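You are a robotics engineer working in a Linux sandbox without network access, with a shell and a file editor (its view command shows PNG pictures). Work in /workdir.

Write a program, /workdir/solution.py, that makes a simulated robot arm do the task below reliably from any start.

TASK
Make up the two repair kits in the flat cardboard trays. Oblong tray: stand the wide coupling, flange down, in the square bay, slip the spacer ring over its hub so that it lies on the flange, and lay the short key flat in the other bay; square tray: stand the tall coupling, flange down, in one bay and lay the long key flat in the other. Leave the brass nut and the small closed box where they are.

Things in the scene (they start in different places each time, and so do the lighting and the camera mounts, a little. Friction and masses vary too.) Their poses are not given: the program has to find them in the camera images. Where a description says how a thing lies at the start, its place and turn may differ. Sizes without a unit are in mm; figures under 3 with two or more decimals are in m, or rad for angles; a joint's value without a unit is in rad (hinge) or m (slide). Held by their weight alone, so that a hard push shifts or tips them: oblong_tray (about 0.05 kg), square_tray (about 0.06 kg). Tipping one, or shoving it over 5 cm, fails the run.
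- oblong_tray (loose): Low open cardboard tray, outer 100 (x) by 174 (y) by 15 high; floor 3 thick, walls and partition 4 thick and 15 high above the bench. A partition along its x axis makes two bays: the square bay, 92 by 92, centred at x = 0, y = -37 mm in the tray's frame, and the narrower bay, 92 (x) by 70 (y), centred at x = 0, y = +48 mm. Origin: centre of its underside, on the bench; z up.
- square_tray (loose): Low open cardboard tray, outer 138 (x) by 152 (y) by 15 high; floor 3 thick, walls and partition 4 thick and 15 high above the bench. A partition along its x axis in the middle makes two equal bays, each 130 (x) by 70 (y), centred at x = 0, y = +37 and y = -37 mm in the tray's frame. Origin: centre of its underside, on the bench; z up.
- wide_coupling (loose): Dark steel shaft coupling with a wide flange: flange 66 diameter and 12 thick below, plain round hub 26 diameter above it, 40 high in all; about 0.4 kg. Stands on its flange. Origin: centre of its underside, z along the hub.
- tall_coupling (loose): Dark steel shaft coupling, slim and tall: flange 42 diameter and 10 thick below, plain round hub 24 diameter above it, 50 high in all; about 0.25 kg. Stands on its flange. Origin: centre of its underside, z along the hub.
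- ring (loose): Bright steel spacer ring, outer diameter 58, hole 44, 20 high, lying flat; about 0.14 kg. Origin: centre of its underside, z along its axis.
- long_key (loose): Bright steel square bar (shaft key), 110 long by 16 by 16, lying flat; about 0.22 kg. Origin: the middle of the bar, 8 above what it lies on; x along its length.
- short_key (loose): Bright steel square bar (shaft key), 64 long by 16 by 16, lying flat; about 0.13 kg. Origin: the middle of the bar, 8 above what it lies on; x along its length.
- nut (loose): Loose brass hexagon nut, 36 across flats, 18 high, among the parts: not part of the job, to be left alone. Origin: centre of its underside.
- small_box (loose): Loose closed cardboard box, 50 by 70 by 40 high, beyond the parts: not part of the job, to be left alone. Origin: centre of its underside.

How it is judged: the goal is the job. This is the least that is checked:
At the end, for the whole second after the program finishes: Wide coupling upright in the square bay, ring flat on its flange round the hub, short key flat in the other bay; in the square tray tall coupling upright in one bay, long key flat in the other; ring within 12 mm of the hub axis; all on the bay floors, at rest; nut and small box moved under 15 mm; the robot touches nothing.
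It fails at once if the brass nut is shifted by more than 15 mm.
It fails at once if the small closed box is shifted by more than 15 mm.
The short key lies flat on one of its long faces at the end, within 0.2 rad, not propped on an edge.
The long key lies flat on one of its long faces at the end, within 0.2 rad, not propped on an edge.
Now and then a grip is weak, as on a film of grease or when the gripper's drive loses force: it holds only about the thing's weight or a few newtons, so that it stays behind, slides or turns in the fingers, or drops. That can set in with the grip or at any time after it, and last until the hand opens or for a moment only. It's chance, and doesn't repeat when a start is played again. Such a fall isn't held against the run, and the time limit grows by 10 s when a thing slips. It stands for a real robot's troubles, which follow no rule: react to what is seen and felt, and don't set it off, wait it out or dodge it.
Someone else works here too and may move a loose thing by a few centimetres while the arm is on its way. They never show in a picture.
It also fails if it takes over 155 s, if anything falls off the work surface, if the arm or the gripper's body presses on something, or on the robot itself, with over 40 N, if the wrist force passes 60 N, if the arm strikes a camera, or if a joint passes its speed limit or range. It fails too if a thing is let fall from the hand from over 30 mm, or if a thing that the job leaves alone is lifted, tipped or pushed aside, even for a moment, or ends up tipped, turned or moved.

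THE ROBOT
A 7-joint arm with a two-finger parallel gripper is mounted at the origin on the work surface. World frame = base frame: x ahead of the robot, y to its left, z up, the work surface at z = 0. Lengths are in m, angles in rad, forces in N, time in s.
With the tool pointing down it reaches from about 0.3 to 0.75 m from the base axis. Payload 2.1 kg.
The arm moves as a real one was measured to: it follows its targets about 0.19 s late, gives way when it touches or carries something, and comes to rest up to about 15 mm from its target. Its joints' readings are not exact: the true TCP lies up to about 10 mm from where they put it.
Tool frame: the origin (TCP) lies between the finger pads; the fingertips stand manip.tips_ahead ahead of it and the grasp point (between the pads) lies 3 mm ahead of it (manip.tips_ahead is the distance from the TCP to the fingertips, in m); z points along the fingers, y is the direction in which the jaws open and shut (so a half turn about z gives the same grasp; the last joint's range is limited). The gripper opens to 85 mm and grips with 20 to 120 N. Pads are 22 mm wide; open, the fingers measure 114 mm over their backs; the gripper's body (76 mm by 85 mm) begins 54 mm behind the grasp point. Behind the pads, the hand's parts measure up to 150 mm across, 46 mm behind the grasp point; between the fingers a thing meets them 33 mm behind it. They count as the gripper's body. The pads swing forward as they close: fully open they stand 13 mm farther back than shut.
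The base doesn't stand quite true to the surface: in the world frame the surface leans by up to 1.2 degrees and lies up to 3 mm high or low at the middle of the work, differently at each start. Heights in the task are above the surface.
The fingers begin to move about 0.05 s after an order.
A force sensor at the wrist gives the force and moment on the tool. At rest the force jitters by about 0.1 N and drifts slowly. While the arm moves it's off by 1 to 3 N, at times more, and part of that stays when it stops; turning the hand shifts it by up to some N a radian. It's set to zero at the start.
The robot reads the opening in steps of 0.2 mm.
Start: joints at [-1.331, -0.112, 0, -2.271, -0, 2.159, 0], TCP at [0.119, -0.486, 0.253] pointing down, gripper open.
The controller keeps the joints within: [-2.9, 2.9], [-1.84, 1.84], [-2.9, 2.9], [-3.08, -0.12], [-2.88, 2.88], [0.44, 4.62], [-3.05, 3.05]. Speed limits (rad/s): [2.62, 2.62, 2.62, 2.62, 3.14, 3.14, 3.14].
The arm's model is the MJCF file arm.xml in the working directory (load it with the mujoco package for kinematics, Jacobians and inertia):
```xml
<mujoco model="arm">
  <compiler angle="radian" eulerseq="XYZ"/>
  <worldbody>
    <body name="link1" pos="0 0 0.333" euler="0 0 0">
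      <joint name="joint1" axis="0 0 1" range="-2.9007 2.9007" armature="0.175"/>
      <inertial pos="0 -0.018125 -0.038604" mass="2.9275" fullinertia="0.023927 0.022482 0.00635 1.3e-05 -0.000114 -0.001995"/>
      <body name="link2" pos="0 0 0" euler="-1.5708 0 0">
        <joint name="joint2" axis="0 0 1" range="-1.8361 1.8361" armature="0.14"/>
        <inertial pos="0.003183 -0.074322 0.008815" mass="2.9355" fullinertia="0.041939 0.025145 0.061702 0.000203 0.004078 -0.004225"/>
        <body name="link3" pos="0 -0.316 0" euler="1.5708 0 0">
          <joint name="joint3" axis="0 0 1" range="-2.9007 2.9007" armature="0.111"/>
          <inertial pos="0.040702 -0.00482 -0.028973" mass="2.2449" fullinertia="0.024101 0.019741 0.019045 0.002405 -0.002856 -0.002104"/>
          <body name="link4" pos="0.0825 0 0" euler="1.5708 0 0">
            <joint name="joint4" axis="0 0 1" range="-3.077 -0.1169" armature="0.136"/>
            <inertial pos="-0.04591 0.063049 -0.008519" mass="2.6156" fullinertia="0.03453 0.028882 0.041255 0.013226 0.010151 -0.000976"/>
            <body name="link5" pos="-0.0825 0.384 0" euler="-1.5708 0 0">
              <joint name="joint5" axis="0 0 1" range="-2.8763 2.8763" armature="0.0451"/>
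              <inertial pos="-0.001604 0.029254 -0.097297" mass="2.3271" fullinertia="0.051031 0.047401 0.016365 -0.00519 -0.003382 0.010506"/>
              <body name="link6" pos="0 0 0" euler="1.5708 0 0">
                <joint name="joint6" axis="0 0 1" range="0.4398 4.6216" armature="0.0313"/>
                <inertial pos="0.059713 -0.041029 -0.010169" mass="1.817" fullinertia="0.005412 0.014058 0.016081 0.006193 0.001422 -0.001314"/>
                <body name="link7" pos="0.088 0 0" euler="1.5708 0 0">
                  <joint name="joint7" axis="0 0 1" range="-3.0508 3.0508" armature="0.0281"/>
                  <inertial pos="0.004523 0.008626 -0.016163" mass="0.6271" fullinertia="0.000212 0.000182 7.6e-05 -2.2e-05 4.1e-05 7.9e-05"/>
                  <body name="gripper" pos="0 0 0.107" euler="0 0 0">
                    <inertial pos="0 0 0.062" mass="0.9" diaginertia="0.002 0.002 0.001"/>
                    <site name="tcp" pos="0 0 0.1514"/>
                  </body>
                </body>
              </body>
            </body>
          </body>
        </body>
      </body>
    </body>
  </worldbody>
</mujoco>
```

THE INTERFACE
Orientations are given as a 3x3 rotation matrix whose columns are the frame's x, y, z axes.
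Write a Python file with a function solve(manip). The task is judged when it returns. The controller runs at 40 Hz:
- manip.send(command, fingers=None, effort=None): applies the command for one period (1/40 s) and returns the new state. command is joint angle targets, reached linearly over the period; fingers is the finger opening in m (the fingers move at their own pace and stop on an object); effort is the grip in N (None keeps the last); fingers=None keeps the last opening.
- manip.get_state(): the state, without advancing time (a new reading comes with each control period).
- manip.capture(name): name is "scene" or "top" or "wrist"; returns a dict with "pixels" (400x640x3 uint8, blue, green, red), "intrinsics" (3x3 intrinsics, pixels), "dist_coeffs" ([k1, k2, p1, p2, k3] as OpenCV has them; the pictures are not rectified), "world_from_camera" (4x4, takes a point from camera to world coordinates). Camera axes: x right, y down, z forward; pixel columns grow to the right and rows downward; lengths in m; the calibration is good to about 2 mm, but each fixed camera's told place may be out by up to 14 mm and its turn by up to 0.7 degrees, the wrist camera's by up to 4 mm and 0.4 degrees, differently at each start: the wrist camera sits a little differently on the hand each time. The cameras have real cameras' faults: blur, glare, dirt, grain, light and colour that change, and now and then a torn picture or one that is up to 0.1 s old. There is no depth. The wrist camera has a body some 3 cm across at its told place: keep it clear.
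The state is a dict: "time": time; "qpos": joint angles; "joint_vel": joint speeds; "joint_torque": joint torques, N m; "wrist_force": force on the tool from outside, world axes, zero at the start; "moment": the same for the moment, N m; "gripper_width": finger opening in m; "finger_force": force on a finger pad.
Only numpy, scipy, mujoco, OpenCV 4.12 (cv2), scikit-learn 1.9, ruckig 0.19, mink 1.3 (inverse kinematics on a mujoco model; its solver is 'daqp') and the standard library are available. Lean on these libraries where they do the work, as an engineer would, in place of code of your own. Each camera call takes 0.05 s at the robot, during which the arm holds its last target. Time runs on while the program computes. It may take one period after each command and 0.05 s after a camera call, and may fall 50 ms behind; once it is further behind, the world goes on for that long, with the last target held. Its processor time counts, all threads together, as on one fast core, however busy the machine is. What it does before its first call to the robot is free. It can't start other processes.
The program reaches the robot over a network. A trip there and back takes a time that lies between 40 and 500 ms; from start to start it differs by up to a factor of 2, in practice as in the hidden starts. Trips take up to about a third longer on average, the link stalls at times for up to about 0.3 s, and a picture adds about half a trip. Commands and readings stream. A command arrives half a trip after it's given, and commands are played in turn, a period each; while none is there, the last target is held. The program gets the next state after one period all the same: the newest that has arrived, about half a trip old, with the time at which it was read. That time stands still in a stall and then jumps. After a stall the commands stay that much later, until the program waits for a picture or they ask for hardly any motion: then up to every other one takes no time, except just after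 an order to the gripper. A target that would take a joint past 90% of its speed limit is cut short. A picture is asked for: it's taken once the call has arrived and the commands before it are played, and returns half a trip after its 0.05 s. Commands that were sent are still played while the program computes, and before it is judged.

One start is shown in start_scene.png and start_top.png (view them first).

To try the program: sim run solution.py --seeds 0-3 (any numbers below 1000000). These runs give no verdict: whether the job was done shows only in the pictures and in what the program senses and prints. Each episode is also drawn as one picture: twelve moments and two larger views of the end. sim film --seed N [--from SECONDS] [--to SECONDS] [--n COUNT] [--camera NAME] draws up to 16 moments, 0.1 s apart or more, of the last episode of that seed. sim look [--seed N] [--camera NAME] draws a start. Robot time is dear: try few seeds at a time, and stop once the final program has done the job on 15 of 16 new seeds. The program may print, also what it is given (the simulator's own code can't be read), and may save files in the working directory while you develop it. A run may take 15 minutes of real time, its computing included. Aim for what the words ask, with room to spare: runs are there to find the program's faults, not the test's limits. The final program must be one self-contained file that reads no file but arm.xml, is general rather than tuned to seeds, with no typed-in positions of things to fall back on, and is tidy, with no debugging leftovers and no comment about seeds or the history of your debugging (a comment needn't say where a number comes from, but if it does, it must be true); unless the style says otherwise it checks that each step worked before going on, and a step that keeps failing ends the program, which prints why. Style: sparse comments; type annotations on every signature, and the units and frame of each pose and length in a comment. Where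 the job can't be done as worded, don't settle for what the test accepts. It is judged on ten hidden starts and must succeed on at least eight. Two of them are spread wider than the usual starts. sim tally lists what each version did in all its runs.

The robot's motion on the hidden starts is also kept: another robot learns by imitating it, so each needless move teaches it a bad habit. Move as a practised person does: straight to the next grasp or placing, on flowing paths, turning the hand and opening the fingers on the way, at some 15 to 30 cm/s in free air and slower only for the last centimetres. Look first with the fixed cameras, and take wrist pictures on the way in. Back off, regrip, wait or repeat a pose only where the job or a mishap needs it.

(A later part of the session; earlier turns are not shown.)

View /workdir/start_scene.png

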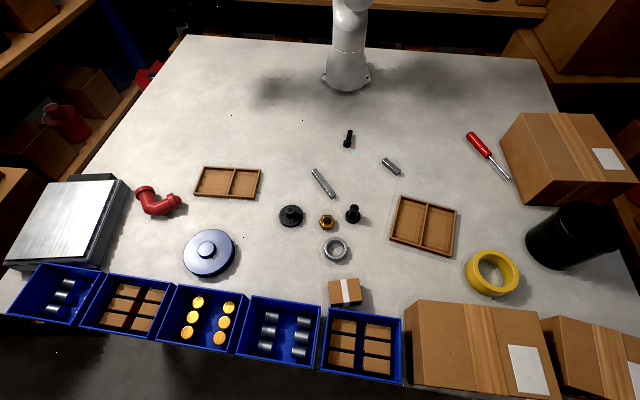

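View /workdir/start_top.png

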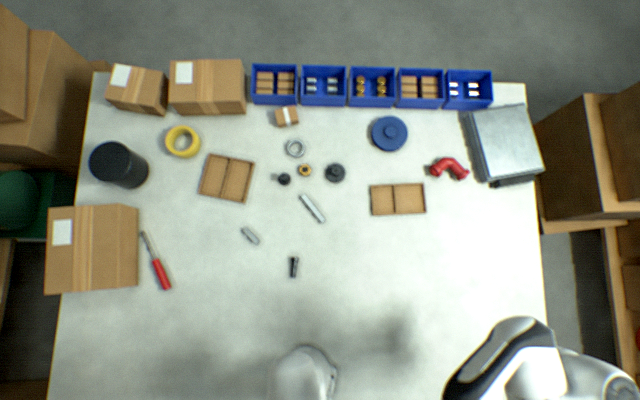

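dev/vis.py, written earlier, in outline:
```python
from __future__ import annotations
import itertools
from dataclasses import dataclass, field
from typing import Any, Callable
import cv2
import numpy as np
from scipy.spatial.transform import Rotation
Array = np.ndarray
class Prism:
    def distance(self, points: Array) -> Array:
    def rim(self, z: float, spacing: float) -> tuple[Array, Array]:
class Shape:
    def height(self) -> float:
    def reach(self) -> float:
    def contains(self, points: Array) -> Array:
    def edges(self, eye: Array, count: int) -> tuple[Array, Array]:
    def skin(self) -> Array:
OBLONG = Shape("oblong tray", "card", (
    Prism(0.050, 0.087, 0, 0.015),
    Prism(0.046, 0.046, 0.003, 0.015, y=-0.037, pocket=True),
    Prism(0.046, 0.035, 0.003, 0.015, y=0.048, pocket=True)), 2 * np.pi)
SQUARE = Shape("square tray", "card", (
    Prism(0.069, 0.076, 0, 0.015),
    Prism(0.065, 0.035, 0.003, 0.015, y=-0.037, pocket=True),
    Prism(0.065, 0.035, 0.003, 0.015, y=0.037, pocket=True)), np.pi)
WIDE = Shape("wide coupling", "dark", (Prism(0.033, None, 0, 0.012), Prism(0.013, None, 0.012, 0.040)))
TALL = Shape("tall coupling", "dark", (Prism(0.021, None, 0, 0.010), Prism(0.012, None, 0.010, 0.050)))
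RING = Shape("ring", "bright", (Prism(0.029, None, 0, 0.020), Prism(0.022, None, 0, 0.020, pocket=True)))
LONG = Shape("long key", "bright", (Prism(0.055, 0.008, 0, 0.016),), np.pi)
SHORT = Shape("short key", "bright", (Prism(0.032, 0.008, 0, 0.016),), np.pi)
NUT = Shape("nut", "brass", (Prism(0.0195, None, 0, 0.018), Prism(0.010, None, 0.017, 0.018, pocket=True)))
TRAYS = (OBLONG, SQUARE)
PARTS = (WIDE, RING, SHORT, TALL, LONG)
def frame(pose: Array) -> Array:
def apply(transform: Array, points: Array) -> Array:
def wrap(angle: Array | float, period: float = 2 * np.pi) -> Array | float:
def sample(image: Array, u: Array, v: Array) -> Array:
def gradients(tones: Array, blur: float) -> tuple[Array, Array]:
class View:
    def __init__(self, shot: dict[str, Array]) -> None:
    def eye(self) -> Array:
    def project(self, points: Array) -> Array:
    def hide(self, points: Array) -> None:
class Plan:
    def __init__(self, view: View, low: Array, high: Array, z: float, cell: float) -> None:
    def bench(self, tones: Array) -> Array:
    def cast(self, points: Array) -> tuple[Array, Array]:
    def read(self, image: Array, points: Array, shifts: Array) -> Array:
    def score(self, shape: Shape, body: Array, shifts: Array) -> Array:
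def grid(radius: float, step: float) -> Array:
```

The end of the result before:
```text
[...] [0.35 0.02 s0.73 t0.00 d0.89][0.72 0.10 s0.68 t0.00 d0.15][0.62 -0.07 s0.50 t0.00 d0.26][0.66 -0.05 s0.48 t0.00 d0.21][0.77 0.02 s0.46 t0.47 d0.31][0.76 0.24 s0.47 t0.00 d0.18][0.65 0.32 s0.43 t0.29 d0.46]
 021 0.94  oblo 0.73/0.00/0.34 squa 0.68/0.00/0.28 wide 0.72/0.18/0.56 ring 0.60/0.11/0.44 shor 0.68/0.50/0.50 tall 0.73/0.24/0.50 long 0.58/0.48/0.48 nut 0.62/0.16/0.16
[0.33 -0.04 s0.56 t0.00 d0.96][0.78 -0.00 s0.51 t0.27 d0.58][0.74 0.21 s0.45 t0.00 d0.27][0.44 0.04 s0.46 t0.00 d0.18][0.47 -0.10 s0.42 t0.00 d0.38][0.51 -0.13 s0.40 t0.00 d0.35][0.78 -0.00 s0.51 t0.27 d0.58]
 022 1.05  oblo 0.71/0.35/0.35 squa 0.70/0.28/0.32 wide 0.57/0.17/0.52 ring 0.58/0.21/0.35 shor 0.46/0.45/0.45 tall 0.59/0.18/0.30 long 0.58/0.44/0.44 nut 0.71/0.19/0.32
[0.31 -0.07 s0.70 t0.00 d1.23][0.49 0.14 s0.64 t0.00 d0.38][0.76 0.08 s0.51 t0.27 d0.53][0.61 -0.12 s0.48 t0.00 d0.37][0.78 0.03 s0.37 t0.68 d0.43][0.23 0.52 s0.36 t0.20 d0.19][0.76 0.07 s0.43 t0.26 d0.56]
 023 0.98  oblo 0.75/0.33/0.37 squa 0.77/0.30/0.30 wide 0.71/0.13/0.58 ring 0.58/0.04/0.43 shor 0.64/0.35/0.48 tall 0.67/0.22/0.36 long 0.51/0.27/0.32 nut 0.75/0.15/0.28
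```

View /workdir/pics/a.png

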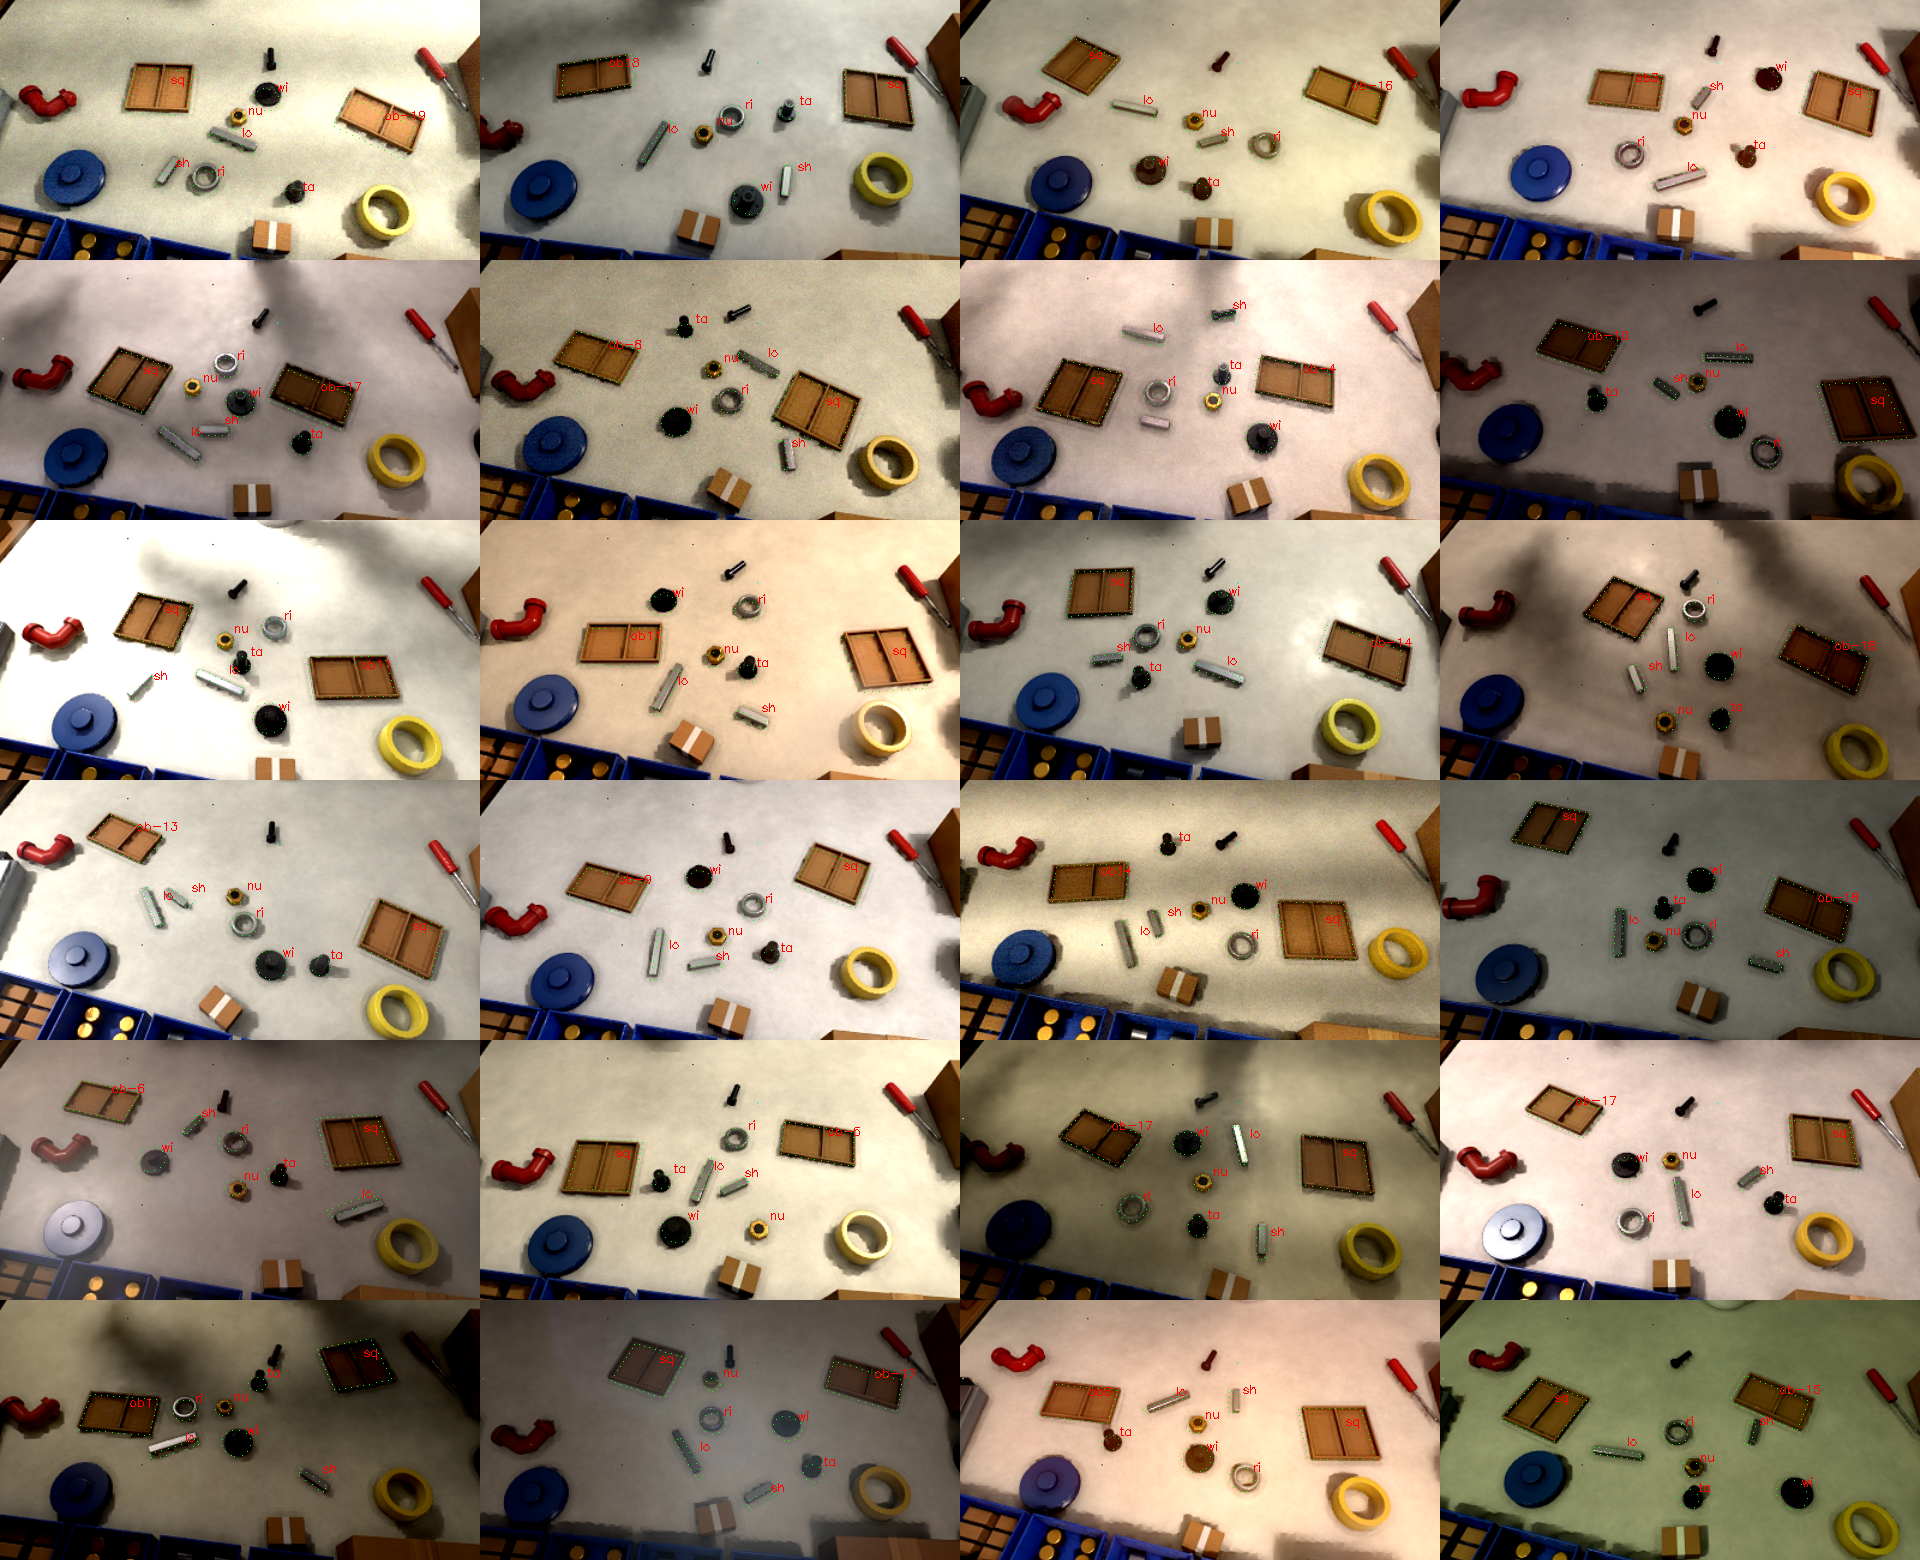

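```bash
cd /workdir; cat >> dev/vis.py <<'E'


def refine(view: View, points: Array, tangents: Array, place: Callable[[Array], Array], start: Array,
           prior: Array, spread: Array, mix: tuple[float, ...], widths: tuple[float, ...] = (4, 3, 2, 1.5, 1.5)) -> tuple[Array, Array, float]:
    values = start.copy()
    steps = np.arange(-3 * widths[0] - 1, 3 * widths[0] + 2)
    for width in widths:
        pixels = view.project(apply(place(values), points))
        along = view.project(apply(place(values), points + 1e-4 * tangents)) - pixels
        along /= np.linalg.norm(along, axis=1, keepdims=True) + 1e-9
        normals = along[:, ::-1] * [1, -1]
        line = pixels[:, None] + steps[:, None] * normals[:, None]
        profile = sum(sample(view.tones, *(line + k * along[:, None]).transpose(2, 0, 1)) for k in (-2, -1, 0, 1, 2)) / 5
        slope = cv2.Sobel(profile, -1, 1, 0, ksize=1, scale=0.5)
        slope = cv2.GaussianBlur(np.linalg.norm(slope * np.float32(mix), axis=2), (5, 1), 0.8)
        left, middle, right = slope[:, :-2], slope[:, 1:-1], slope[:, 2:]
        peaks = (middle > left) & (middle >= right) & (sample(view.clear, *line[:, 1:-1].transpose(2, 0, 1)) > 0)
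        offsets = steps[1:-1] + 0.5 * (right - left) / np.maximum(2 * middle - left - right, 1e-9) * peaks
        merit = peaks * middle * np.exp(-0.5 * (offsets / width) ** 2)
        pick = np.arange(len(points)), merit.argmax(axis=1)
        miss, strength = offsets[pick], middle[pick] * peaks[pick]
        weights = strength ** 2 / (strength ** 2 + 0.02 ** 2) / (1 + (1.5 * miss / width) ** 2)
        jacobian = np.array([((view.project(apply(place(values + d), points)) - pixels) * normals).sum(axis=1)
                             for d in 1e-5 * np.eye(len(values))]).T / 1e-5
        weighted = jacobian.T * weights * (12 / len(points))
        information = weighted @ jacobian + np.diag(spread ** -2.0)
        values = values + np.linalg.solve(information, weighted @ miss + (prior - values) / spread ** 2)
    return values, np.sqrt(np.diag(np.linalg.inv(information))), float(weights.mean())
E
cat > dev/t3.py <<'E'
import sys,pickle,glob,time;sys.path.insert(0,'dev')
from vis import *
import mujoco
np.set_printoptions(precision=2,suppress=True)
m=mujoco.MjModel.from_xml_path('arm.xml'); d=mujoco.MjData(m)
def fk(q):
    d.qpos[:]=q;mujoco.mj_kinematics(m,d);T=np.eye(4);T[:3,:3]=d.site_xmat[0].reshape(3,3);T[:3,3]=d.site_xpos[0];return T
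rows=[];R=[]
for f in sorted(glob.glob('data/f_*')):
    c=pickle.load(open(f,'rb'))[4];V=View(c);T=fk(c['state']['qpos']);w=c['state']['gripper_width']
    P=[];Tn=[];tip=0.009
    for s in(1,-1):
        for a,b,n in(([-.011,0,0],[.011,0,0],12),([.011,0,0],[.011,0,-.02],10),([-.011,0,0],[-.011,0,-.02],10),([-.011,0,0],[-.011,.006,0],8)):
            a,b=np.array(a)*[1,s,1],np.array(b)*[1,s,1]
            P.append(a+np.outer(np.linspace(.15,.85,n),b-a)+[0,s*w/2,tip]);Tn.append(np.tile((b-a)/np.linalg.norm(b-a),(n,1)))
    P=np.vstack(P);Tn=np.vstack(Tn)
    pl=lambda v:T@frame(np.r_[v,0])
    x0=np.array([.003,0,0])
    v,sd,q=refine(V,P,Tn,pl,x0,x0,np.full(3,.004),(1,0,0),(8,8,6,4,3,2,1.5))
    print(f[7:10],v*1e3,sd*1e3,round(q,2));R.append(v)
    im=cv2.resize(cv2.undistort(c['pixels'],c['intrinsics'],c['dist_coeffs']),None,fx=2,fy=2)
    im=(255*(im/255)**0.6).astype(np.uint8)
    for a in V.project(apply(pl(v),P))*2+.5:cv2.circle(im,tuple(np.round(a).astype(int)),1,(0,255,0),-1)
    rows.append(np.hstack([im[520:760,340:520],im[520:760,880:1100]]))
print(np.mean(R,0)*1e3,np.std(R,0)*1e3)
cv2.imwrite('pics/a.png',np.vstack([np.hstack(rows[i:i+4]) for i in range(0,len(rows),4)]))
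E
python dev/t3.py
```

View /workdir/pics/a.png

```text
000 [ 2.81 -0.18 -2.74] [0.36 0.18 0.82] 0.43
001 [ 2.5   3.67 -2.84] [0.39 0.19 0.8 ] 0.42
002 [ 4.19  0.56 -1.18] [0.41 0.2  0.79] 0.37
003 [ 0.76  0.9  -3.29] [0.34 0.17 0.74] 0.47
004 [0.27 0.95 0.66] [0.38 0.21 0.84] 0.41
005 [-1.73  0.27  0.24] [0.37 0.2  0.77] 0.4
006 [ 1.16 -0.07 -3.89] [0.47 0.2  0.81] 0.33
007 [ 0.91  2.06 -3.08] [0.41 0.2  0.82] 0.37
008 [ 3.1   2.65 -1.4 ] [0.48 0.23 0.7 ] 0.34
009 [ 1.07 -0.53 -2.48] [0.42 0.2  0.8 ] 0.34
010 [ 3.17  3.44 -0.97] [0.37 0.19 0.8 ] 0.47
011 [ 3.88  0.16 -0.92] [0.44 0.21 0.86] 0.33
012 [-0.15  1.4  -3.92] [0.41 0.2  0.8 ] 0.39
013 [ 1.24 -0.89 -3.15] [0.34 0.17 0.73] 0.45
014 [ 2.52  0.18 -2.26] [0.4  0.18 0.88] 0.42
015 [ 0.45  4.64 -4.39] [0.41 0.21 0.8 ] 0.37
016 [ 3.43  1.72 -3.61] [0.45 0.22 0.78] 0.32
017 [-1.03  1.72 -3.71] [0.39 0.21 0.7 ] 0.37
018 [ 3.34  0.7  -3.8 ] [0.45 0.2  0.77] 0.33
019 [ 2.31  3.18 -1.46] [0.39 0.19 0.74] 0.43
020 [ 0.87  0.95 -3.28] [0.36 0.2  0.76] 0.4
021 [-0.19  1.07 -2.49] [0.41 0.2  0.8 ] 0.37
022 [ 2.33  0.47 -0.98] [0.38 0.18 0.84] 0.43
023 [ 1.71  0.79 -4.58] [0.46 0.21 0.81] 0.3
[ 1.62  1.24 -2.48] [1.54 1.38 1.4 ]
```

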